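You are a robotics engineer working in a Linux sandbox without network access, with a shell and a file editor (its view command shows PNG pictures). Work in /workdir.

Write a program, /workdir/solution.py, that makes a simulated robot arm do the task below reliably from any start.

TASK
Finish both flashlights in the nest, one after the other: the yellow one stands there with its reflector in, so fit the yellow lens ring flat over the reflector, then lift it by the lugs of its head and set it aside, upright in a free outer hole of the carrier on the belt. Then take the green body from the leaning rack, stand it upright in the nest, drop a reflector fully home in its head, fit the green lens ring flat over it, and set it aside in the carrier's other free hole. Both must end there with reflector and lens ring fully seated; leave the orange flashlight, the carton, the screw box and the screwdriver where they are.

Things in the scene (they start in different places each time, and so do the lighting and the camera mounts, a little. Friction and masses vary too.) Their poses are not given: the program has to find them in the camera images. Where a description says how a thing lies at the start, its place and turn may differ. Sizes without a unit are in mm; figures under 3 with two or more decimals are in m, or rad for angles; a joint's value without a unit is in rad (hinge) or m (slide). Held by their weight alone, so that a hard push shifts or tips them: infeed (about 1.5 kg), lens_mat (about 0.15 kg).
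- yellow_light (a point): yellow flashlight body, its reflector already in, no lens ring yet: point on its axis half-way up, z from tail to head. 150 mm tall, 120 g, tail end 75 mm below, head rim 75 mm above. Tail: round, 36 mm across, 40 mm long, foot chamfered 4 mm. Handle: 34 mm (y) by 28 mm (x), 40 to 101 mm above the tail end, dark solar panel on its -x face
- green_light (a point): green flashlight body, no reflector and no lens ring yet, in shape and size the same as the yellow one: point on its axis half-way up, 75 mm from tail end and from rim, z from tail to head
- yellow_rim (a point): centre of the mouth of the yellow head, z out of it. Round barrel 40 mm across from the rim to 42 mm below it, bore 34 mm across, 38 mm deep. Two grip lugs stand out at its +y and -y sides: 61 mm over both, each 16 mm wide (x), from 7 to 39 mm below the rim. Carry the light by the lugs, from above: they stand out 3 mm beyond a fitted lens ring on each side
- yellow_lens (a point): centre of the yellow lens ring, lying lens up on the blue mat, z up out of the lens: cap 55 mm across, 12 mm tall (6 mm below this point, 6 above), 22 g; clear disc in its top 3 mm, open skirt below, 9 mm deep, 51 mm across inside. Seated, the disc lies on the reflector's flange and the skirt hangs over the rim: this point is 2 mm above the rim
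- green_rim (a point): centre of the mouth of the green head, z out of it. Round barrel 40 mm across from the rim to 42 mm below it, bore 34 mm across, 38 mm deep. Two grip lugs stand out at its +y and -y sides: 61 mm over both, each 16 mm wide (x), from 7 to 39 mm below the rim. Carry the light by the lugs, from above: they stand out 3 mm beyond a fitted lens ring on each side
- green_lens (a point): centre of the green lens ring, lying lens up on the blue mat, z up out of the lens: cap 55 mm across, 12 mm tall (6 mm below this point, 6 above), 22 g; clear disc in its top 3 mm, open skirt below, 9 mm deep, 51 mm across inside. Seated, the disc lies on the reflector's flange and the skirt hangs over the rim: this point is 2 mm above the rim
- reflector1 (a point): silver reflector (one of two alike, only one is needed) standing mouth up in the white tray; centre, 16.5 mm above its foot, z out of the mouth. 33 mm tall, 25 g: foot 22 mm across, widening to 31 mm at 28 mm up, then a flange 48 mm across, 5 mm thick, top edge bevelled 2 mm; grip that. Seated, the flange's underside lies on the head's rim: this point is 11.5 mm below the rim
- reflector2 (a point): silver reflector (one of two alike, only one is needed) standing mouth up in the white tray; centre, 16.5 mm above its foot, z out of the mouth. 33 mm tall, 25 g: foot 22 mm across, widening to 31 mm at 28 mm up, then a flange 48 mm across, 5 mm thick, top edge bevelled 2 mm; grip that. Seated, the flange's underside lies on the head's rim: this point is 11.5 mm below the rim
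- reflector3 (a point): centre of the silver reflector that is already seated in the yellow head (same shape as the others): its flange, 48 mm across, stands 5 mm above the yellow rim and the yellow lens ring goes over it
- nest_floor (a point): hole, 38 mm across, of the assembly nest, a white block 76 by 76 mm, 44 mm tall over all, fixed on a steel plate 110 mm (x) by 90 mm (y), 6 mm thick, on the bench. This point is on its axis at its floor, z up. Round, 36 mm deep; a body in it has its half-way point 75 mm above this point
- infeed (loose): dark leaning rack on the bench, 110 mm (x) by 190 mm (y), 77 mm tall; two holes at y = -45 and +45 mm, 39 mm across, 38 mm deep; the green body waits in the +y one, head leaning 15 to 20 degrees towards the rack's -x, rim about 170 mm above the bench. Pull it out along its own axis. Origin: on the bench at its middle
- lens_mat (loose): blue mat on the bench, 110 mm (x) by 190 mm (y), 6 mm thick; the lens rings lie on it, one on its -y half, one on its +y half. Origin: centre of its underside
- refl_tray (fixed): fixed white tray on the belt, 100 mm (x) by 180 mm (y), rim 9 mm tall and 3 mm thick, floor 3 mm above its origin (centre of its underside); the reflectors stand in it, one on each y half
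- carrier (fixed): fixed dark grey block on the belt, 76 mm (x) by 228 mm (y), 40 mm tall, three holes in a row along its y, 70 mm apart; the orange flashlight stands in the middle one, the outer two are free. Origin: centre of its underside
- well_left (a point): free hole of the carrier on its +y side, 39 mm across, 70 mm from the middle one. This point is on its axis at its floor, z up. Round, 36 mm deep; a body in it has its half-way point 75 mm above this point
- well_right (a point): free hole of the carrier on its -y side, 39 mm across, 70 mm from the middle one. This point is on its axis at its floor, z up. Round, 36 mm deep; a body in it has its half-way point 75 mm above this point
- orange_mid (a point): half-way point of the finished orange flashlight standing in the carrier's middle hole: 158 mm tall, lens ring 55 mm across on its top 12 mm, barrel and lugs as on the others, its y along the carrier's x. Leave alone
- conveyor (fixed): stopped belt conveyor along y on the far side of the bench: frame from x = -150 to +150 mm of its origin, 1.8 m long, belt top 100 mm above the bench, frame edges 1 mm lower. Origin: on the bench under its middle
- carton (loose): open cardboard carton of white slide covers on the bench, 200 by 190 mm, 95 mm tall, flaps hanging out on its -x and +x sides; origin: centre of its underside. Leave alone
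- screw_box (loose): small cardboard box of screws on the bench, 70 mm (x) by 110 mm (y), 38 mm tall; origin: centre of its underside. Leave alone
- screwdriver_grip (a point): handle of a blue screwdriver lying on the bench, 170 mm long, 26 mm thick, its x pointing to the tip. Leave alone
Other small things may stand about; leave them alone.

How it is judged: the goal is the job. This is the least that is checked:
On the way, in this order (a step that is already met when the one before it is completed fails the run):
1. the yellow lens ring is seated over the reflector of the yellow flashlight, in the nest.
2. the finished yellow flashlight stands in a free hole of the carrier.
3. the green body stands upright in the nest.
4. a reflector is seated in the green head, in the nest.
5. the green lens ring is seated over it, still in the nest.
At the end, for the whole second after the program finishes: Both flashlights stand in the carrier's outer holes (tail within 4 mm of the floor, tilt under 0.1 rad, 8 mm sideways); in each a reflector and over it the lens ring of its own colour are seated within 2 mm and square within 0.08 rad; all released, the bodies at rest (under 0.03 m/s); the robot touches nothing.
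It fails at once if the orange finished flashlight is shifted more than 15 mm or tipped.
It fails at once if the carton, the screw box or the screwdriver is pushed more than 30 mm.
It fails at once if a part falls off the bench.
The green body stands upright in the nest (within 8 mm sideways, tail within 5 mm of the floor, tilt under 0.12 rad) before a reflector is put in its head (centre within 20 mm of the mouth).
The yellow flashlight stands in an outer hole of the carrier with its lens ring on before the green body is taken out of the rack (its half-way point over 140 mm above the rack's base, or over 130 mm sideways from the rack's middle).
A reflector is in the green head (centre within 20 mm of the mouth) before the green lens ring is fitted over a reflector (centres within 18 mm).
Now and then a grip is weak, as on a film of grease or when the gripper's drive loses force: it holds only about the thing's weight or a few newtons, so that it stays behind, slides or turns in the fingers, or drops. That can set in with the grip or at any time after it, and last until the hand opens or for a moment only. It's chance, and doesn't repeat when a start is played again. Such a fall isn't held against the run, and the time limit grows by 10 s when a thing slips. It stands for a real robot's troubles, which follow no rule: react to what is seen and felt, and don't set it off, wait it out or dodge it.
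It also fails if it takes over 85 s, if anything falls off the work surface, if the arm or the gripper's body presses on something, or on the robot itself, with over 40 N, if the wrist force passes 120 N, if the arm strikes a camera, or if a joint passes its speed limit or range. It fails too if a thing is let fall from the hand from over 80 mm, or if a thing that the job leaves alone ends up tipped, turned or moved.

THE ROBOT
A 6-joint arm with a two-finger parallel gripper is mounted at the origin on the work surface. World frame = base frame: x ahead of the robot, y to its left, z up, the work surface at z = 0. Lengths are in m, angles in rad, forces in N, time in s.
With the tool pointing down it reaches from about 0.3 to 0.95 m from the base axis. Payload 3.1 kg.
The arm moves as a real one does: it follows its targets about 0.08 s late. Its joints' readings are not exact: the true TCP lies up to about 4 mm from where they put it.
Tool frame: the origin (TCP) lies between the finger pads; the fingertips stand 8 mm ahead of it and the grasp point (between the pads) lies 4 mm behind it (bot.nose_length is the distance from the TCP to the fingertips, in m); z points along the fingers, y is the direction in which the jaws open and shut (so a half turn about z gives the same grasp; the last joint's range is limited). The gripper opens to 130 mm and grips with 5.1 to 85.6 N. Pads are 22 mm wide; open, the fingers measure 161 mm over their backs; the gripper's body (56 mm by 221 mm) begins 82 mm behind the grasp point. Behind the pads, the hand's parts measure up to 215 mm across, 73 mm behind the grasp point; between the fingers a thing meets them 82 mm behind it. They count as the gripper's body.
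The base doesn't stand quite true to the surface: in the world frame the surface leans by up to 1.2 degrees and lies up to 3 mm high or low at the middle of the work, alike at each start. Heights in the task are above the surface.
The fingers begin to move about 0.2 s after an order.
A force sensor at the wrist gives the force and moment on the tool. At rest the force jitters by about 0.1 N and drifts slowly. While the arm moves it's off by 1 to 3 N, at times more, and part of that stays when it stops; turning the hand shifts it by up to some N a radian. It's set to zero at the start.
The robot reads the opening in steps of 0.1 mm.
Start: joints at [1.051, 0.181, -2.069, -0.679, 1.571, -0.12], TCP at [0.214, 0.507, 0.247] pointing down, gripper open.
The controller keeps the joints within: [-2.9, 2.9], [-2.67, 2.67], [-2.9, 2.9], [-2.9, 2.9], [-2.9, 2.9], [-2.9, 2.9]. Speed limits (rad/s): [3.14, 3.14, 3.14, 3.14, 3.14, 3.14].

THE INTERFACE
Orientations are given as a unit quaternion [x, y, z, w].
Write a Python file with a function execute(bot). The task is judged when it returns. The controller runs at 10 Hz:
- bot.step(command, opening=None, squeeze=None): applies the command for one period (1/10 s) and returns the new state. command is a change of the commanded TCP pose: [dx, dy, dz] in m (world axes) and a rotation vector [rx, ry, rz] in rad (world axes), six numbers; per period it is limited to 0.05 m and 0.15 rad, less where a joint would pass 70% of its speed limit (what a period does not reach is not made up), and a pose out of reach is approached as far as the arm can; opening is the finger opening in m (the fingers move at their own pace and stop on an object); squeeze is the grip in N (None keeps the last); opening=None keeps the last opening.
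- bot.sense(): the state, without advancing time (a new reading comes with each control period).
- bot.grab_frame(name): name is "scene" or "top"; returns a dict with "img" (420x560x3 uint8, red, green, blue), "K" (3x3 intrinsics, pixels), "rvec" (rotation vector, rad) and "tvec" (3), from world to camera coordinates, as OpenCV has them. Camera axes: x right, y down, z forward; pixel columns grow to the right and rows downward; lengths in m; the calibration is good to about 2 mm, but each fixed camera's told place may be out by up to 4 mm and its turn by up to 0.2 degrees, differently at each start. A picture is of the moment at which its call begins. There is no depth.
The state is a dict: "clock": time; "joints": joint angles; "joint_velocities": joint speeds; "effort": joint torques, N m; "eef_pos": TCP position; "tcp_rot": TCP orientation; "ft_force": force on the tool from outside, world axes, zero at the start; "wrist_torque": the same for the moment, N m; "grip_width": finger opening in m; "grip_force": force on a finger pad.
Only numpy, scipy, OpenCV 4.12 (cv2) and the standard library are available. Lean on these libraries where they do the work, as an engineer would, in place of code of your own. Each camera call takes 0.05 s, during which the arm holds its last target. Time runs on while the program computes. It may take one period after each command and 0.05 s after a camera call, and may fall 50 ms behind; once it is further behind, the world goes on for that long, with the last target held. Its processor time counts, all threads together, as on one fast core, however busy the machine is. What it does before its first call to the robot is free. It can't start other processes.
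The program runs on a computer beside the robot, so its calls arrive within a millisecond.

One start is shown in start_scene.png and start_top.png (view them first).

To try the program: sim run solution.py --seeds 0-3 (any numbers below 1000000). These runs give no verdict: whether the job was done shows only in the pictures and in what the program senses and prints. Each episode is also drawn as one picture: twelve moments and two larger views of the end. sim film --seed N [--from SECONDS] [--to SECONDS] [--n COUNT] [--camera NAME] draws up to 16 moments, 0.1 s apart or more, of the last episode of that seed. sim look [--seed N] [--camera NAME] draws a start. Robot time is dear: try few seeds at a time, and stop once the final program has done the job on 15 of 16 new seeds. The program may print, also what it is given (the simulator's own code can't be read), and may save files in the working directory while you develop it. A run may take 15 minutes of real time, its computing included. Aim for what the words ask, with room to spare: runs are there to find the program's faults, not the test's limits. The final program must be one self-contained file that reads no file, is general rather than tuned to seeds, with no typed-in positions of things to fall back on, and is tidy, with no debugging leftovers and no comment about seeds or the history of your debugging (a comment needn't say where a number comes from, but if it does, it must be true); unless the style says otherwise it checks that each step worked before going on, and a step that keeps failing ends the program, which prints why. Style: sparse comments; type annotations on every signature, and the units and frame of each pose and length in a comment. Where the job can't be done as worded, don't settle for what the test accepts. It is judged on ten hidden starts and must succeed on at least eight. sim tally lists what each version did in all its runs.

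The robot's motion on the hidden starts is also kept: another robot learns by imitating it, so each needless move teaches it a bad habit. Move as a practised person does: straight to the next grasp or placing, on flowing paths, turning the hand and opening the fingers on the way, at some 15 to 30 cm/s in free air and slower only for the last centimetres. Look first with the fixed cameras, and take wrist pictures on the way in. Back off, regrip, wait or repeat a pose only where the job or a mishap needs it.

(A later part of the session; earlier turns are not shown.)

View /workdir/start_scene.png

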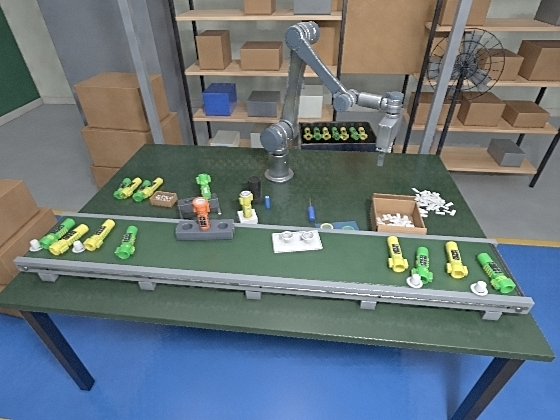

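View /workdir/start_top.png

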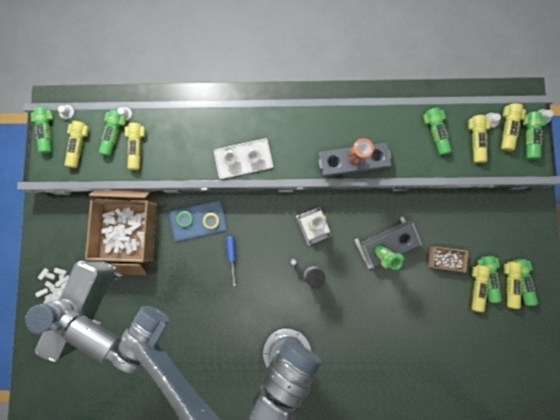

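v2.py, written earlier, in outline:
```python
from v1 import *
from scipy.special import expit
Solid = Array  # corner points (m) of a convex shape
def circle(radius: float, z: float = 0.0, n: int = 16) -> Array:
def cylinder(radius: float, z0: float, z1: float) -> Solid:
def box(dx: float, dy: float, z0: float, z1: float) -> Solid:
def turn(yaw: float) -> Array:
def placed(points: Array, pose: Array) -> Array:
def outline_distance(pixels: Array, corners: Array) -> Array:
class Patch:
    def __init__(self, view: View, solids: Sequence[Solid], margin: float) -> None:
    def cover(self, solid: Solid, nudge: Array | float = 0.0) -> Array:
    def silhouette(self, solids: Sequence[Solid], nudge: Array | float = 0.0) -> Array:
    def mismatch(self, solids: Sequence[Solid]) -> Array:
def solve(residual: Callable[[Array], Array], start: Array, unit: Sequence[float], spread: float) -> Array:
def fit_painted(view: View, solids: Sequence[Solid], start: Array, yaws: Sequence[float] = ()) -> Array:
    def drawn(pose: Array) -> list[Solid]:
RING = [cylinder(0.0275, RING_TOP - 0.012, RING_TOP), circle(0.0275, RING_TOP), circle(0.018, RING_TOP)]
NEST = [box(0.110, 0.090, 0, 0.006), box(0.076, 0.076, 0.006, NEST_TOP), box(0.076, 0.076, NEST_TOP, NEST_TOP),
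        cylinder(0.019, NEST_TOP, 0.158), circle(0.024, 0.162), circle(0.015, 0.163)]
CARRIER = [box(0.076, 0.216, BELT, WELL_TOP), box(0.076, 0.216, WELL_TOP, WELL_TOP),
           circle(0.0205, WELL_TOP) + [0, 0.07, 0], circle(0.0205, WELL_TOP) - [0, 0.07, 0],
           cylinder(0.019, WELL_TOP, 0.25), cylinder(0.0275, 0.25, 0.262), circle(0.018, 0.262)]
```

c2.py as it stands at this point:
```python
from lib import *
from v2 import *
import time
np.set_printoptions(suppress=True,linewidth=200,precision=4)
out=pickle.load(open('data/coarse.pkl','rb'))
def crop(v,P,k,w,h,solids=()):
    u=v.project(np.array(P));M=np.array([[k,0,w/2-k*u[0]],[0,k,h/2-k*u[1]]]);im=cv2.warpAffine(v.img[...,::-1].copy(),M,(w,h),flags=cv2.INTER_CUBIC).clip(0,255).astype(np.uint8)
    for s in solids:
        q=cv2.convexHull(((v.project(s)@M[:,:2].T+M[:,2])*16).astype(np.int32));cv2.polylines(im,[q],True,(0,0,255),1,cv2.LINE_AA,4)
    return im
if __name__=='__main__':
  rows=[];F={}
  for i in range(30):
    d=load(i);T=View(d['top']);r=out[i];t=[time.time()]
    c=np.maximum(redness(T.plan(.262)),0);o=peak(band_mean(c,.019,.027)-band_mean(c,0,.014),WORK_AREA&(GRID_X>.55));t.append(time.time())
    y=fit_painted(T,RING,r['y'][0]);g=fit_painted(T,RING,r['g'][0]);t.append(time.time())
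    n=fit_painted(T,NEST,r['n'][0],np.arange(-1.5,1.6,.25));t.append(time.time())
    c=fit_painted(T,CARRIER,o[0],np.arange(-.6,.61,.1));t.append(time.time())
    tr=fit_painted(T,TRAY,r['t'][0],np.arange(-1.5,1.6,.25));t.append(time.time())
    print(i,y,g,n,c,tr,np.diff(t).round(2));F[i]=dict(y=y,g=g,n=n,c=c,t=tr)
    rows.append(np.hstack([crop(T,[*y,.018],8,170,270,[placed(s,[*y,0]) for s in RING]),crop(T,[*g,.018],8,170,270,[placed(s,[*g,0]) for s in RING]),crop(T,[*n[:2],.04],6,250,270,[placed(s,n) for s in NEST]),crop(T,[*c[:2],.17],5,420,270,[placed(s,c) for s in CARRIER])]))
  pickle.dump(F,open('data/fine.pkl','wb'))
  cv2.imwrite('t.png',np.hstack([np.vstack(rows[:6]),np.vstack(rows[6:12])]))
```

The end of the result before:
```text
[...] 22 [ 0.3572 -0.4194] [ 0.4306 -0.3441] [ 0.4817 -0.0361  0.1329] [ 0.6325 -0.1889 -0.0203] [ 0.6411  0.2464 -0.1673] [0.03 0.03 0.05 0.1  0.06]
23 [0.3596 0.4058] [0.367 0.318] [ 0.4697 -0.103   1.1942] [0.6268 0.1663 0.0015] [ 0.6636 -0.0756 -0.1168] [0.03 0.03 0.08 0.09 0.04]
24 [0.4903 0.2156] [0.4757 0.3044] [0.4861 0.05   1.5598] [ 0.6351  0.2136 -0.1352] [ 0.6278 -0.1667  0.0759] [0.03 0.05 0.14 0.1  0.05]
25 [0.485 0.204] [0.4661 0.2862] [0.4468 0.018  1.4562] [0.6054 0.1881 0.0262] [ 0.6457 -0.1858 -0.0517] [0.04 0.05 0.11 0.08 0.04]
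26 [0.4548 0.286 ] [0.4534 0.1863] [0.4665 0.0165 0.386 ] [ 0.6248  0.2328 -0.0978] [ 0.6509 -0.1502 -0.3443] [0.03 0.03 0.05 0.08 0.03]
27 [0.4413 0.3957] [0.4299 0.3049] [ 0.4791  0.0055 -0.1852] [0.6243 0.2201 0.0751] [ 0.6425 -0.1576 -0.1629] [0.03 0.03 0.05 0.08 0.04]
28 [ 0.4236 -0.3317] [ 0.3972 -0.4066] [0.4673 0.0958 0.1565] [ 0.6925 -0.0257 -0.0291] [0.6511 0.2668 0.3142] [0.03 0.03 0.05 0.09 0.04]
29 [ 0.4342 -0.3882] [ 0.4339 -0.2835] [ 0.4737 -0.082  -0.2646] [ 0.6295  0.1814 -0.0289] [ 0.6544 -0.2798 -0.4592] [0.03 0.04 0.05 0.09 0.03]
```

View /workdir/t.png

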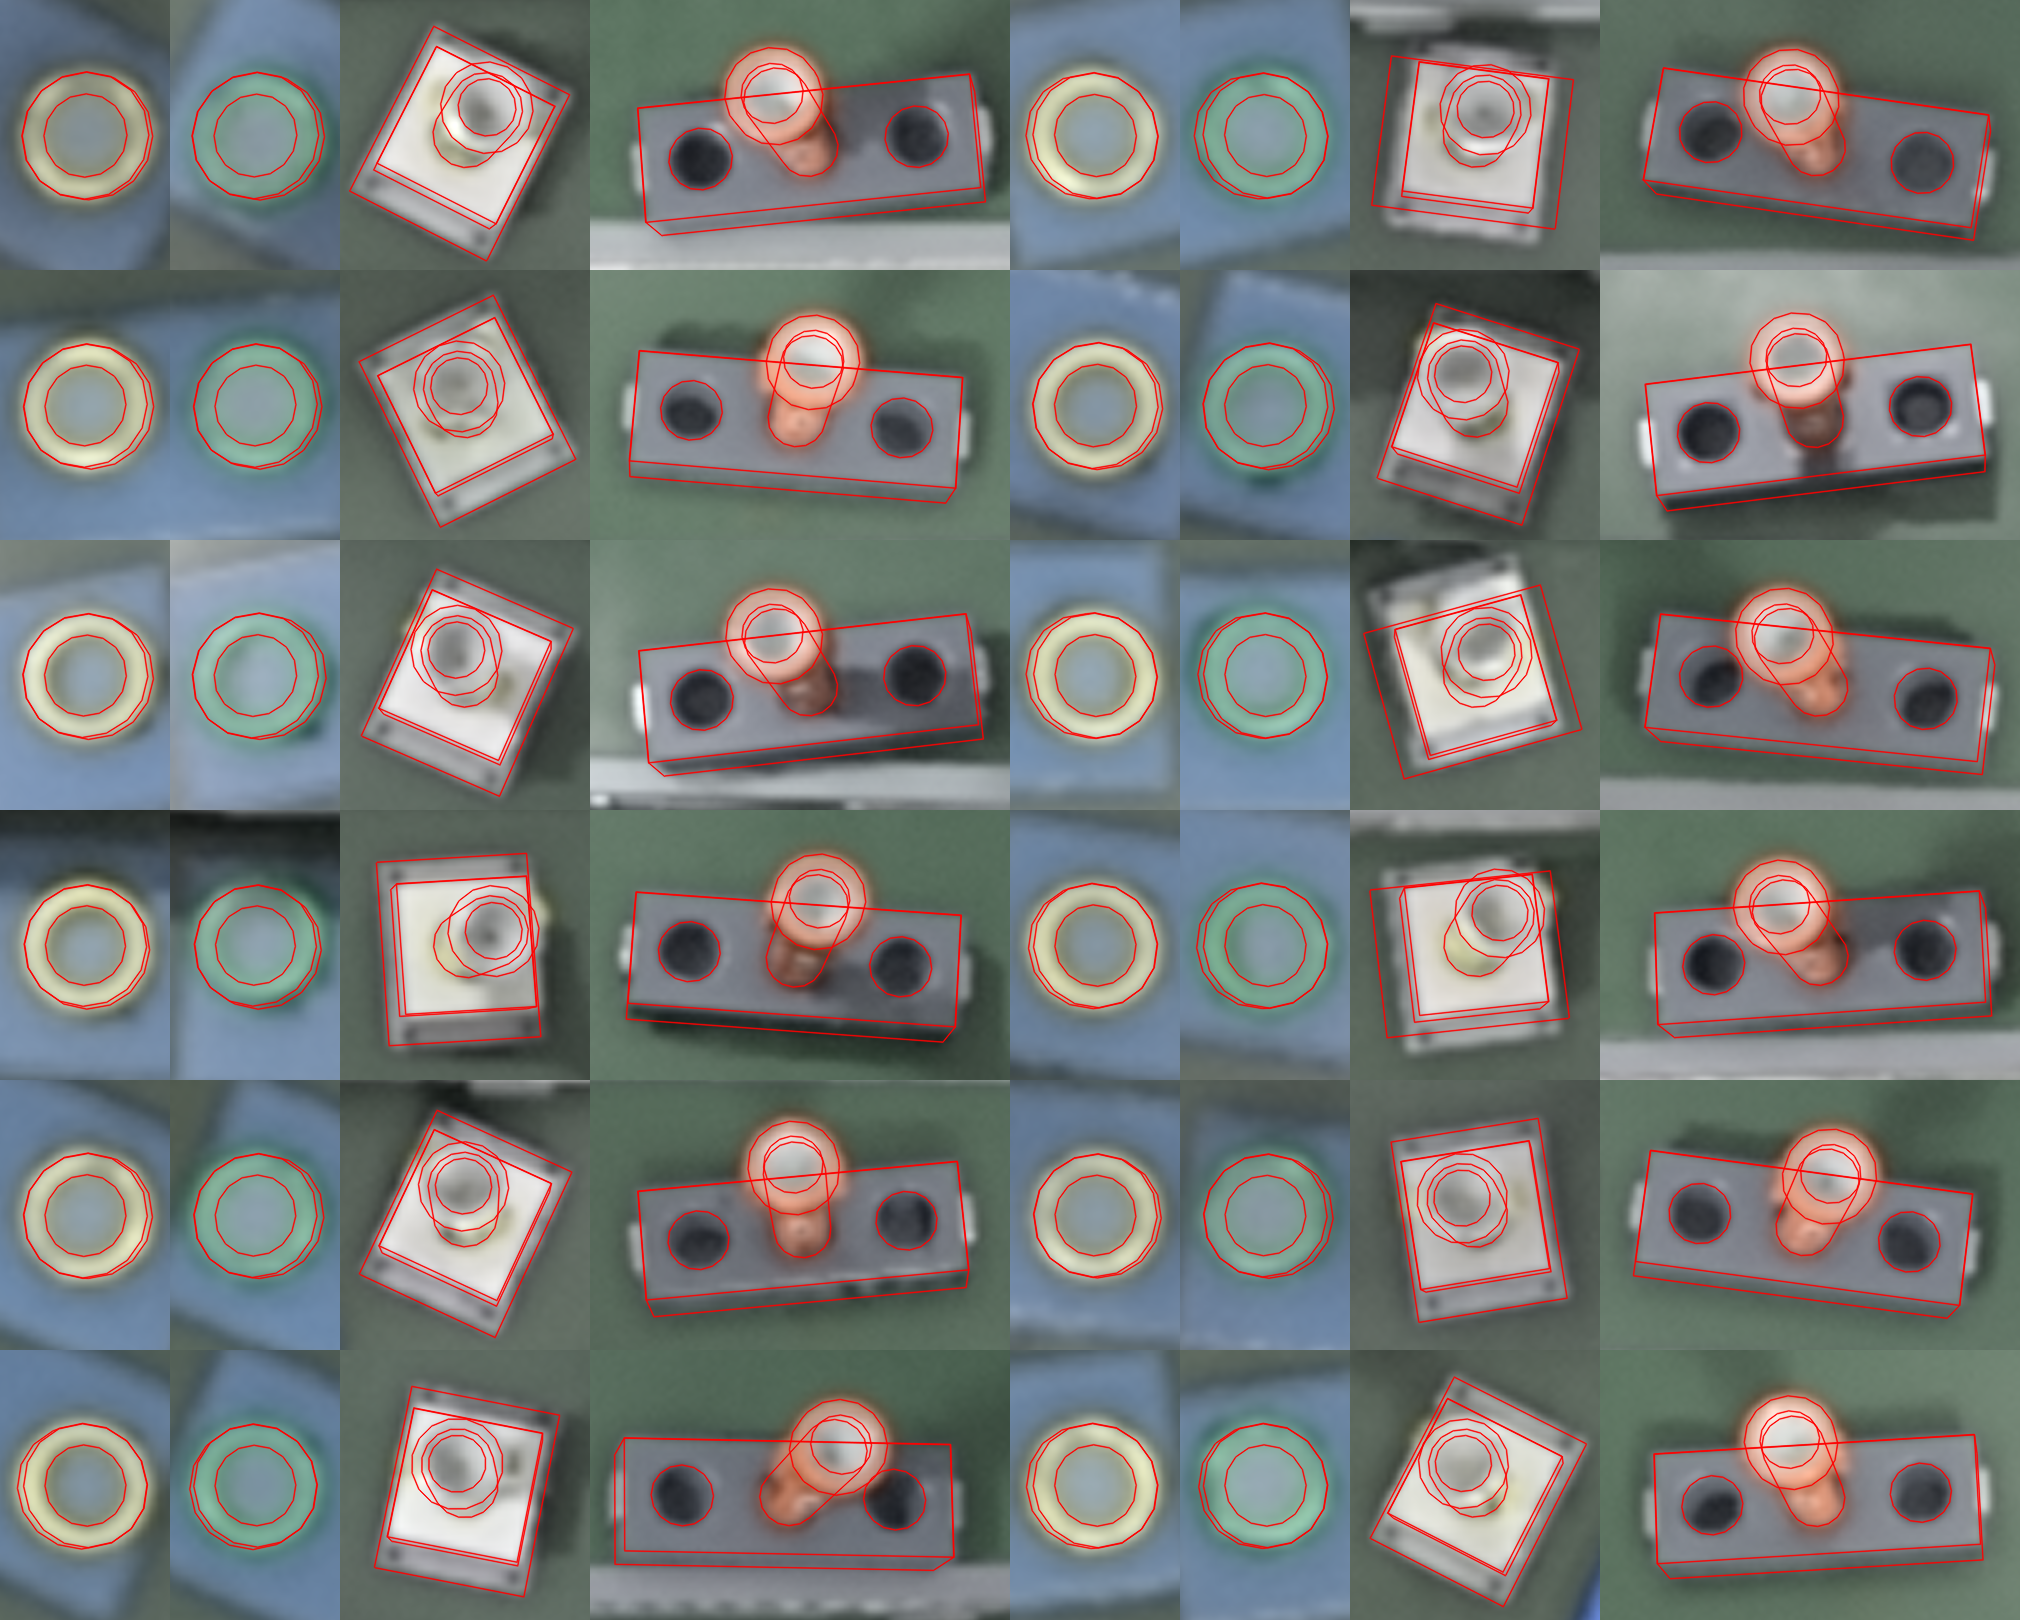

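```bash
cd /workdir; cat > v3.py <<'E'
from v2 import *
CARRIER = [box(0.030, 0.228, WELL_TOP - 0.01, WELL_TOP - 0.002), box(0.076, 0.218, BELT, WELL_TOP), box(0.076, 0.218, WELL_TOP, WELL_TOP),
           circle(0.0205, WELL_TOP) + [0, 0.07, 0], circle(0.0205, WELL_TOP) - [0, 0.07, 0],
           cylinder(0.019, WELL_TOP, 0.25), cylinder(0.0275, 0.25, 0.262), circle(0.018, 0.262)]
REFLECTOR = [np.r_[circle(0.011, FLANGE_TOP - 0.033), circle(0.0155, FLANGE_TOP - 0.005)],
             cylinder(0.0235, FLANGE_TOP - 0.005, FLANGE_TOP - 0.001), circle(0.015, FLANGE_TOP)]
BODY = [cylinder(0.018, 0.036, 0.040), np.r_[box(0.028, 0.026, 0.040, 0.108), box(0.020, 0.034, 0.040, 0.108)], cylinder(0.020, 0.108, 0.150), box(0.016, 0.061, 0.111, 0.143)]

def fit_nest(top, xy):
    a=fit_painted(top,NEST,xy,np.arange(-.75,.8,.25))
    b=fit_painted(top,NEST,a,[a[2]+np.pi/2])
    patch=Patch(top,[placed(s,p) for s in NEST for p in (a,b)],2)
    c=[np.abs(patch.mismatch([placed(s,p) for s in NEST])).mean() for p in (a,b)]
    return (a,b)[int(np.argmin(c))],c

def align(scene,solids,pose):
    seen=fit_painted(scene,solids,pose,[pose[2]])
    z=solids[0][:,2].max()
    n=scene.project(np.r_[seen[:2],z])-scene.project(np.r_[pose[:2],z])
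    return n

def lug_yaw(views,xy):
    yaws=np.arange(-np.pi/2,np.pi/2,np.pi/36);tot=[]
    for v in views:
        at=[xy[0],xy[1],NEST_FLOOR]
        patch=Patch(v,[cylinder(.031,.108,.156)+at],2)
        y=np.maximum(yellowness(patch.rgb),0);ok=redness(patch.rgb)<20
        trunk=patch.silhouette([cylinder(.018,.036,.108)+at,BODY[2]+at]);free=1-patch.cover(cylinder(.024,.150,.154)+at)
        cs=[]
        for a in yaws:
            lug=patch.cover(BODY[3]@turn(a).T+at)
            B=np.c_[np.maximum(trunk,lug)*free,np.ones(len(y))][ok]
            r=np.linalg.lstsq(B,y[ok],rcond=None)[1];cs.append(r[0])
        cs=np.array(cs);tot.append(np.log(cs/cs.min()))
    return yaws,tot

def gmask(rgb):
    return np.clip(((rgb[...,1]-rgb[...,2])/(rgb[...,1]+20)-.16)/.2,0,1)
def body_pose(p):
    R=Rotation.from_rotvec([p[3],p[4],0]).as_matrix()@turn(p[5])
    return R,p[:3]-R[:,2]*BODY_LENGTH
def fit_green(top,scene,xy):
    def drawn(p):
        R,t=body_pose(p);return [s@R.T+t for s in BODY]
    def res(p,patches):
        s=drawn(p);out=[(p[2]-.17)/.004*.5,*(p[6:8]/.7*.5)]
        for k,pa in enumerate(patches):
            out=np.r_[out,(pa.silhouette(s,p[6:8]*k)-gmask(pa.rgb))*(redness(pa.rgb)<5)]
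        return out
    p=np.array([*xy,.17,0,-.3,0,0,0])
    for m in(8,3):
        patches=[Patch(v,drawn(p),m) for v in(top,scene)]
        if m==3: p[5]=min(np.arange(-1.5,1.6,.2),key=lambda a:np.abs(res(np.r_[p[:5],a,p[6:]],patches)).sum())
        p=solve(lambda p:res(p,patches),p,[1e-3]*3+[.01,.01,.04,.3,.3],.3)
    return p,drawn(p)
E
cat > c3.py <<'E'
from c2 import *
from v3 import *
F=pickle.load(open('data/fine.pkl','rb'));rows=[]
np.set_printoptions(precision=3)
for i in range(30):
    d=load(i);T=View(d['top']);S=View(d['scene']);f=F[i];t=[time.time()]
    n,cs=fit_nest(T,out[i]['n'][0]);f['n']=n;c=fit_painted(T,CARRIER,f['c'],[f['c'][2]])
    nc=align(S,CARRIER,c);nt=align(S,TRAY,f['t']);S.k=S.k.copy();S.k[:2,2]+=nt;t.append(time.time())
    yaws,tot=lug_yaw([T,S],n[:2]);ly=yaws[np.argmin(tot[0]+tot[1])];t.append(time.time())
    p,gs=fit_green(T,S,out[i]['b'][0]);t.append(time.time());R,tail=body_pose(p)
    sc=0
    for v in(T,S):
        g=v.plan(FLANGE_TOP).mean(2);sc=sc+band_mean(g,.017,.023)-band_mean(g,0,.013)
    rs=[];dd=[]
    for sgn in(-1,1):
        xy,val=peak(sc,distance_to(placed(np.array([0,sgn*.045,0]),f['t']))<.03)
        a=fit_painted(T,REFLECTOR,xy);b=fit_painted(S,REFLECTOR,xy);rs.append((a,b));dd+=[*((a-b)*1000).round(1)]
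    print(i,'nest',n[2].round(2),np.round(cs,1),'nudge',nc.round(1),nt.round(1),'lug',np.degrees([yaws[np.argmin(x)] for x in tot]).round(),'green z',p[2].round(4),'lean',np.degrees([np.arccos(R[2,2]),np.arctan2(-R[1,2],-R[0,2]),p[5]]).round(1),p[6:].round(1),'refl',np.array(dd),np.diff(t).round(2))
    ys=[s@turn(ly).T+[*n[:2],NEST_FLOOR] for s in BODY[2:]]
    S2=View(d['scene']);S2.k=S.k.copy();S2.k[:2,2]+=p[6:]
    rows.append(np.hstack([crop(T,[*n[:2],.14],7,170,270,ys[1:]),crop(S,[*n[:2],.1],6,130,270,ys),crop(T,p[:3]-R[:,2]*.04,6,220,270,gs),crop(S2,p[:3]-R[:,2]*.06,6,130,270,gs),np.vstack([crop(v,[*f['t'][:2],.136],7,380,135,[placed(s,[*r[k],0]) for s in REFLECTOR[1:] for r in rs]) for k,v in enumerate((T,S))])]))
pickle.dump(F,open('data/fine.pkl','wb'))
cv2.imwrite('t.png',np.hstack([np.vstack(rows[:6]),np.vstack(rows[6:12])]))
E
export OMP_NUM_THREADS=1 OPENBLAS_NUM_THREADS=1; python3 c3.py
```

View /workdir/t.png

```text
0 nest -0.48 [11.  19.8] nudge [ 0.2 -2.9] [ 0.5 -3.6] lug [-20. -25.] green z 0.1668 lean [ 13.6 -23.5 -33.2] [-0.2  0.3] refl [-5.6  5.3 -8.8  6. ] [0.31 0.02 0.28]
1 nest 0.44 [ 9.5 17.5] nudge [-1.6  0.8] [-1.7 -0.8] lug [ 55. -60.] green z 0.1655 lean [ 14.8  -6.9 -25.5] [-0.2  0.3] refl [ 1.5  3.6  3.  15.5] [0.26 0.01 0.21]
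2 nest -0.39 [13.  20.8] nudge [ 0.4 -1. ] [ 1.6 -1.7] lug [-35.  65.] green z 0.1637 lean [ 11.1 -71.6 -75.2] [-0.6  0.2] refl [-3.5  0.5  6.8 31.4] [0.24 0.01 0.27]
3 nest 0.08 [12.8 17.8] nudge [ 1.5 -0.1] [ 0.7 -0.9] lug [30. 45.] green z 0.1702 lean [ 16.1 -14.9 -16. ] [-0.   0.2] refl [ 2.3 11.5 -2.8 -3.8] [0.27 0.01 0.29]
4 nest -0.42 [10.4 17.7] nudge [ 0.5 -0.6] [ 0.2 -1.8] lug [-45. -50.] green z 0.1664 lean [  8.  -61.1 -80.3] [-0.5 -0.3] refl [-0.8 -2.   0.9 -3.2] [0.25 0.01 0.25]
5 nest -0.21 [14.6 19.5] nudge [-0.9 -0.3] [-0.3 -1.9] lug [-0. 30.] green z 0.1639 lean [11.2 10.4 14.9] [-0.6 -0. ] refl [-2.7  9.3 -5.3 10.1] [0.28 0.01 0.24]
6 nest -0.13 [10.  17.3] nudge [-0.   0.2] [-0.3 -1.1] lug [ 10. -20.] green z 0.1593 lean [ 9.1 33.8 -5.2] [-0.9 -0.1] refl [-11.8  -0.7   1.8  -4.9] [0.28 0.01 0.24]
7 nest -0.28 [12.9 15.2] nudge [ 0.9 -0.8] [ 1.  -1.4] lug [-45.  65.] green z 0.17 lean [ 11.1 -48.5 -36. ] [-1.  0.] refl [-3.6  2.2 -2.3  1.4] [0.25 0.01 0.28]
8 nest 0.29 [13.4 20.7] nudge [0.5 0.6] [ 0.5 -1. ] lug [-15. -30.] green z 0.1674 lean [15.8  5.8 22.3] [-0.   0.1] refl [-1.1  7.2  5.9 -9.4] [0.3  0.01 0.28]
9 nest 0.1 [ 9.7 18. ] nudge [ 0.3 -1.5] [ 0.9 -2.2] lug [ 25. -20.] green z 0.169 lean [11.  39.  42.2] [0.4 0. ] refl [-8.   0.5 -6.1  6.3] [0.31 0.01 0.27]
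10 nest 0.19 [ 7.5 15. ] nudge [1.2 0.3] [ 1.4 -0.8] lug [ 5. 35.] green z 0.1649 lean [  9.9 -57.9 -40.4] [-1.2  0.4] refl [-9.6  4.7  1.9  5.2] [0.25 0.01 0.28]
11 nest -0.48 [ 9.4 19. ] nudge [-0.7 -0.2] [-0.3 -1.6] lug [-40. -50.] green z 0.1635 lean [ 16.7 -24.5 -12.9] [-0.2  0.2] refl [ 0.7  2.6  2.9 -4.9] [0.25 0.01 0.25]
12 nest 0.03 [16.5 24.3] nudge [0.3 0.8] [-0.2 -0.6] lug [-25.  70.] green z 0.1673 lean [14.3 -9.9  1.8] [0.1 0.6] refl [-6.6 -1.9 -8.  -1.2] [0.28 0.01 0.25]
13 nest -0.23 [ 8.9 20.9] nudge [-0.3 -0.9] [ 0.5 -2.1] lug [ -0. -35.] green z 0.1614 lean [ 10.4 -56.8 -38.7] [-0.4  0.1] refl [-6.1  7.2 -5.6  6.5] [0.29 0.01 0.21]
14 nest 0.37 [16.4 18.3] nudge [-0.4  0.1] [-0.4 -0.5] lug [35. 55.] green z 0.1698 lean [17.3  0.3 16.3] [-0.1  0.4] refl [-1.1 -0.4 -1.3 -1.7] [0.22 0.01 0.29]
15 nest -0.28 [14.7 18.8] nudge [0.2 0.1] [-0.4 -1.1] lug [ -5. -20.] green z 0.1643 lean [  7.3 -20.1  -5.2] [0.8 0.6] refl [ -2.5 -15.5   2.3 -18.8] [0.35 0.01 0.18]
16 nest -0.16 [11.8 20.6] nudge [2.3 0.7] [ 2.2 -0.4] lug [-35.  65.] green z 0.1629 lean [  9.6 -29.1 -29.3] [-0.7  0. ] refl [-8.6 -6.2 -8.3 -5.5] [0.32 0.01 0.22]
17 nest -0.19 [ 9.4 13.4] nudge [-1.7  1.2] [-1.5 -0.4] lug [10. 45.] green z 0.1687 lean [ 13.6   6.9 -15.3] [-0.6  0.5] refl [-15.8   8.8 -11.5   7.6] [0.23 0.01 0.21]
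18 nest -0.42 [ 9.7 16. ] nudge [0.7 0.6] [ 1.  -0.6] lug [ 5. 30.] green z 0.1611 lean [17.1 -1.3 39.3] [ 0.  -0.1] refl [-8.3  2.1 -9.6  3.8] [0.28 0.01 0.28]
19 nest -0.44 [ 9.6 16.1] nudge [-0.4 -1.3] [-0.5 -2.2] lug [-5. -0.] green z 0.1648 lean [12.2 42.1 32.2] [-0.   0.1] refl [-5.5 -4.7 -4.3 -6.3] [0.24 0.01 0.23]
20 nest 0.01 [14.1 22. ] nudge [ 0.2 -0.1] [ 0.4 -1.7] lug [15. 55.] green z 0.1615 lean [13.8 38.3 40.8] [0.1 0.1] refl [0.2 7.6 0.9 4.2] [0.26 0.01 0.22]
21 nest -0.42 [13.9 17.7] nudge [-0.3 -1.5] [-0.6 -2.2] lug [-40. -55.] green z 0.1691 lean [12.4 -0.2  7.9] [-0.7  0.1] refl [-0.5 11.8 -2.7  4.2] [0.29 0.01 0.22]
22 nest 0.13 [15.  19.3] nudge [ 2.  -1.1] [ 1.5 -1.5] lug [20. 50.] green z 0.1693 lean [12.2 -9.4 -5.5] [-0.1  0. ] refl [-4.1 10.4 -2.7  3. ] [0.24 0.01 0.21]
23 nest -0.39 [17.3 19.6] nudge [ 1.7 -0.8] [ 1.6 -1.2] lug [10. 10.] green z 0.1684 lean [ 16.   -1.1 -16.5] [-0.1  0.6] refl [-1.2 -4.9 -1.4 -3.3] [0.26 0.01 0.19]
24 nest 0.0 [12.4 22.2] nudge [-1.6  0.3] [-1.1 -1.4] lug [-30. -50.] green z 0.1692 lean [ 14.5 -68.2  48.7] [ 0.5 -0.2] refl [ -5.9   1.9 -12.1  11. ] [0.33 0.01 0.24]
25 nest -0.12 [14.  17.2] nudge [-0.5  0.3] [-0.8 -0.3] lug [-10. -20.] green z 0.1723 lean [ 8.  -6.  -6.7] [ 0.5 -0.1] refl [ 0.1 -8.4  0.9 -6.1] [0.32 0.01 0.26]
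26 nest 0.39 [ 9.8 16.4] nudge [0.9 0.8] [ 1.  -0.1] lug [30. 40.] green z 0.1622 lean [  7.5 -52.  -31.2] [-0.7  0. ] refl [ 0.6 -4.1  1.2 -1. ] [0.28 0.01 0.26]
27 nest -0.19 [14.7 20.8] nudge [ 1.  -0.3] [ 1.3 -0.5] lug [10.  5.] green z 0.1667 lean [ 13.1  -8.7 -20.9] [-0.8  0.1] refl [-3.7  1.3 -1.9 -1.6] [0.28 0.01 0.29]
28 nest 0.16 [15.1 18.1] nudge [-0.1  0.2] [-0.2 -0.6] lug [-20. -30.] green z 0.171 lean [19.3  0.1 15.7] [ 1.3 -0.1] refl [-3.6 -5.5 -2.3  0.6] [0.22 0.02 0.29]
29 nest -0.26 [13.2 19.6] nudge [-0.5  0.6] [-0.3 -0.3] lug [ -5. -35.] green z 0.1705 lean [14.7  5.2 15.9] [ 0.4 -0. ] refl [-1.5  0.  -3.4 -1.6] [0.28 0.01 0.22]
```

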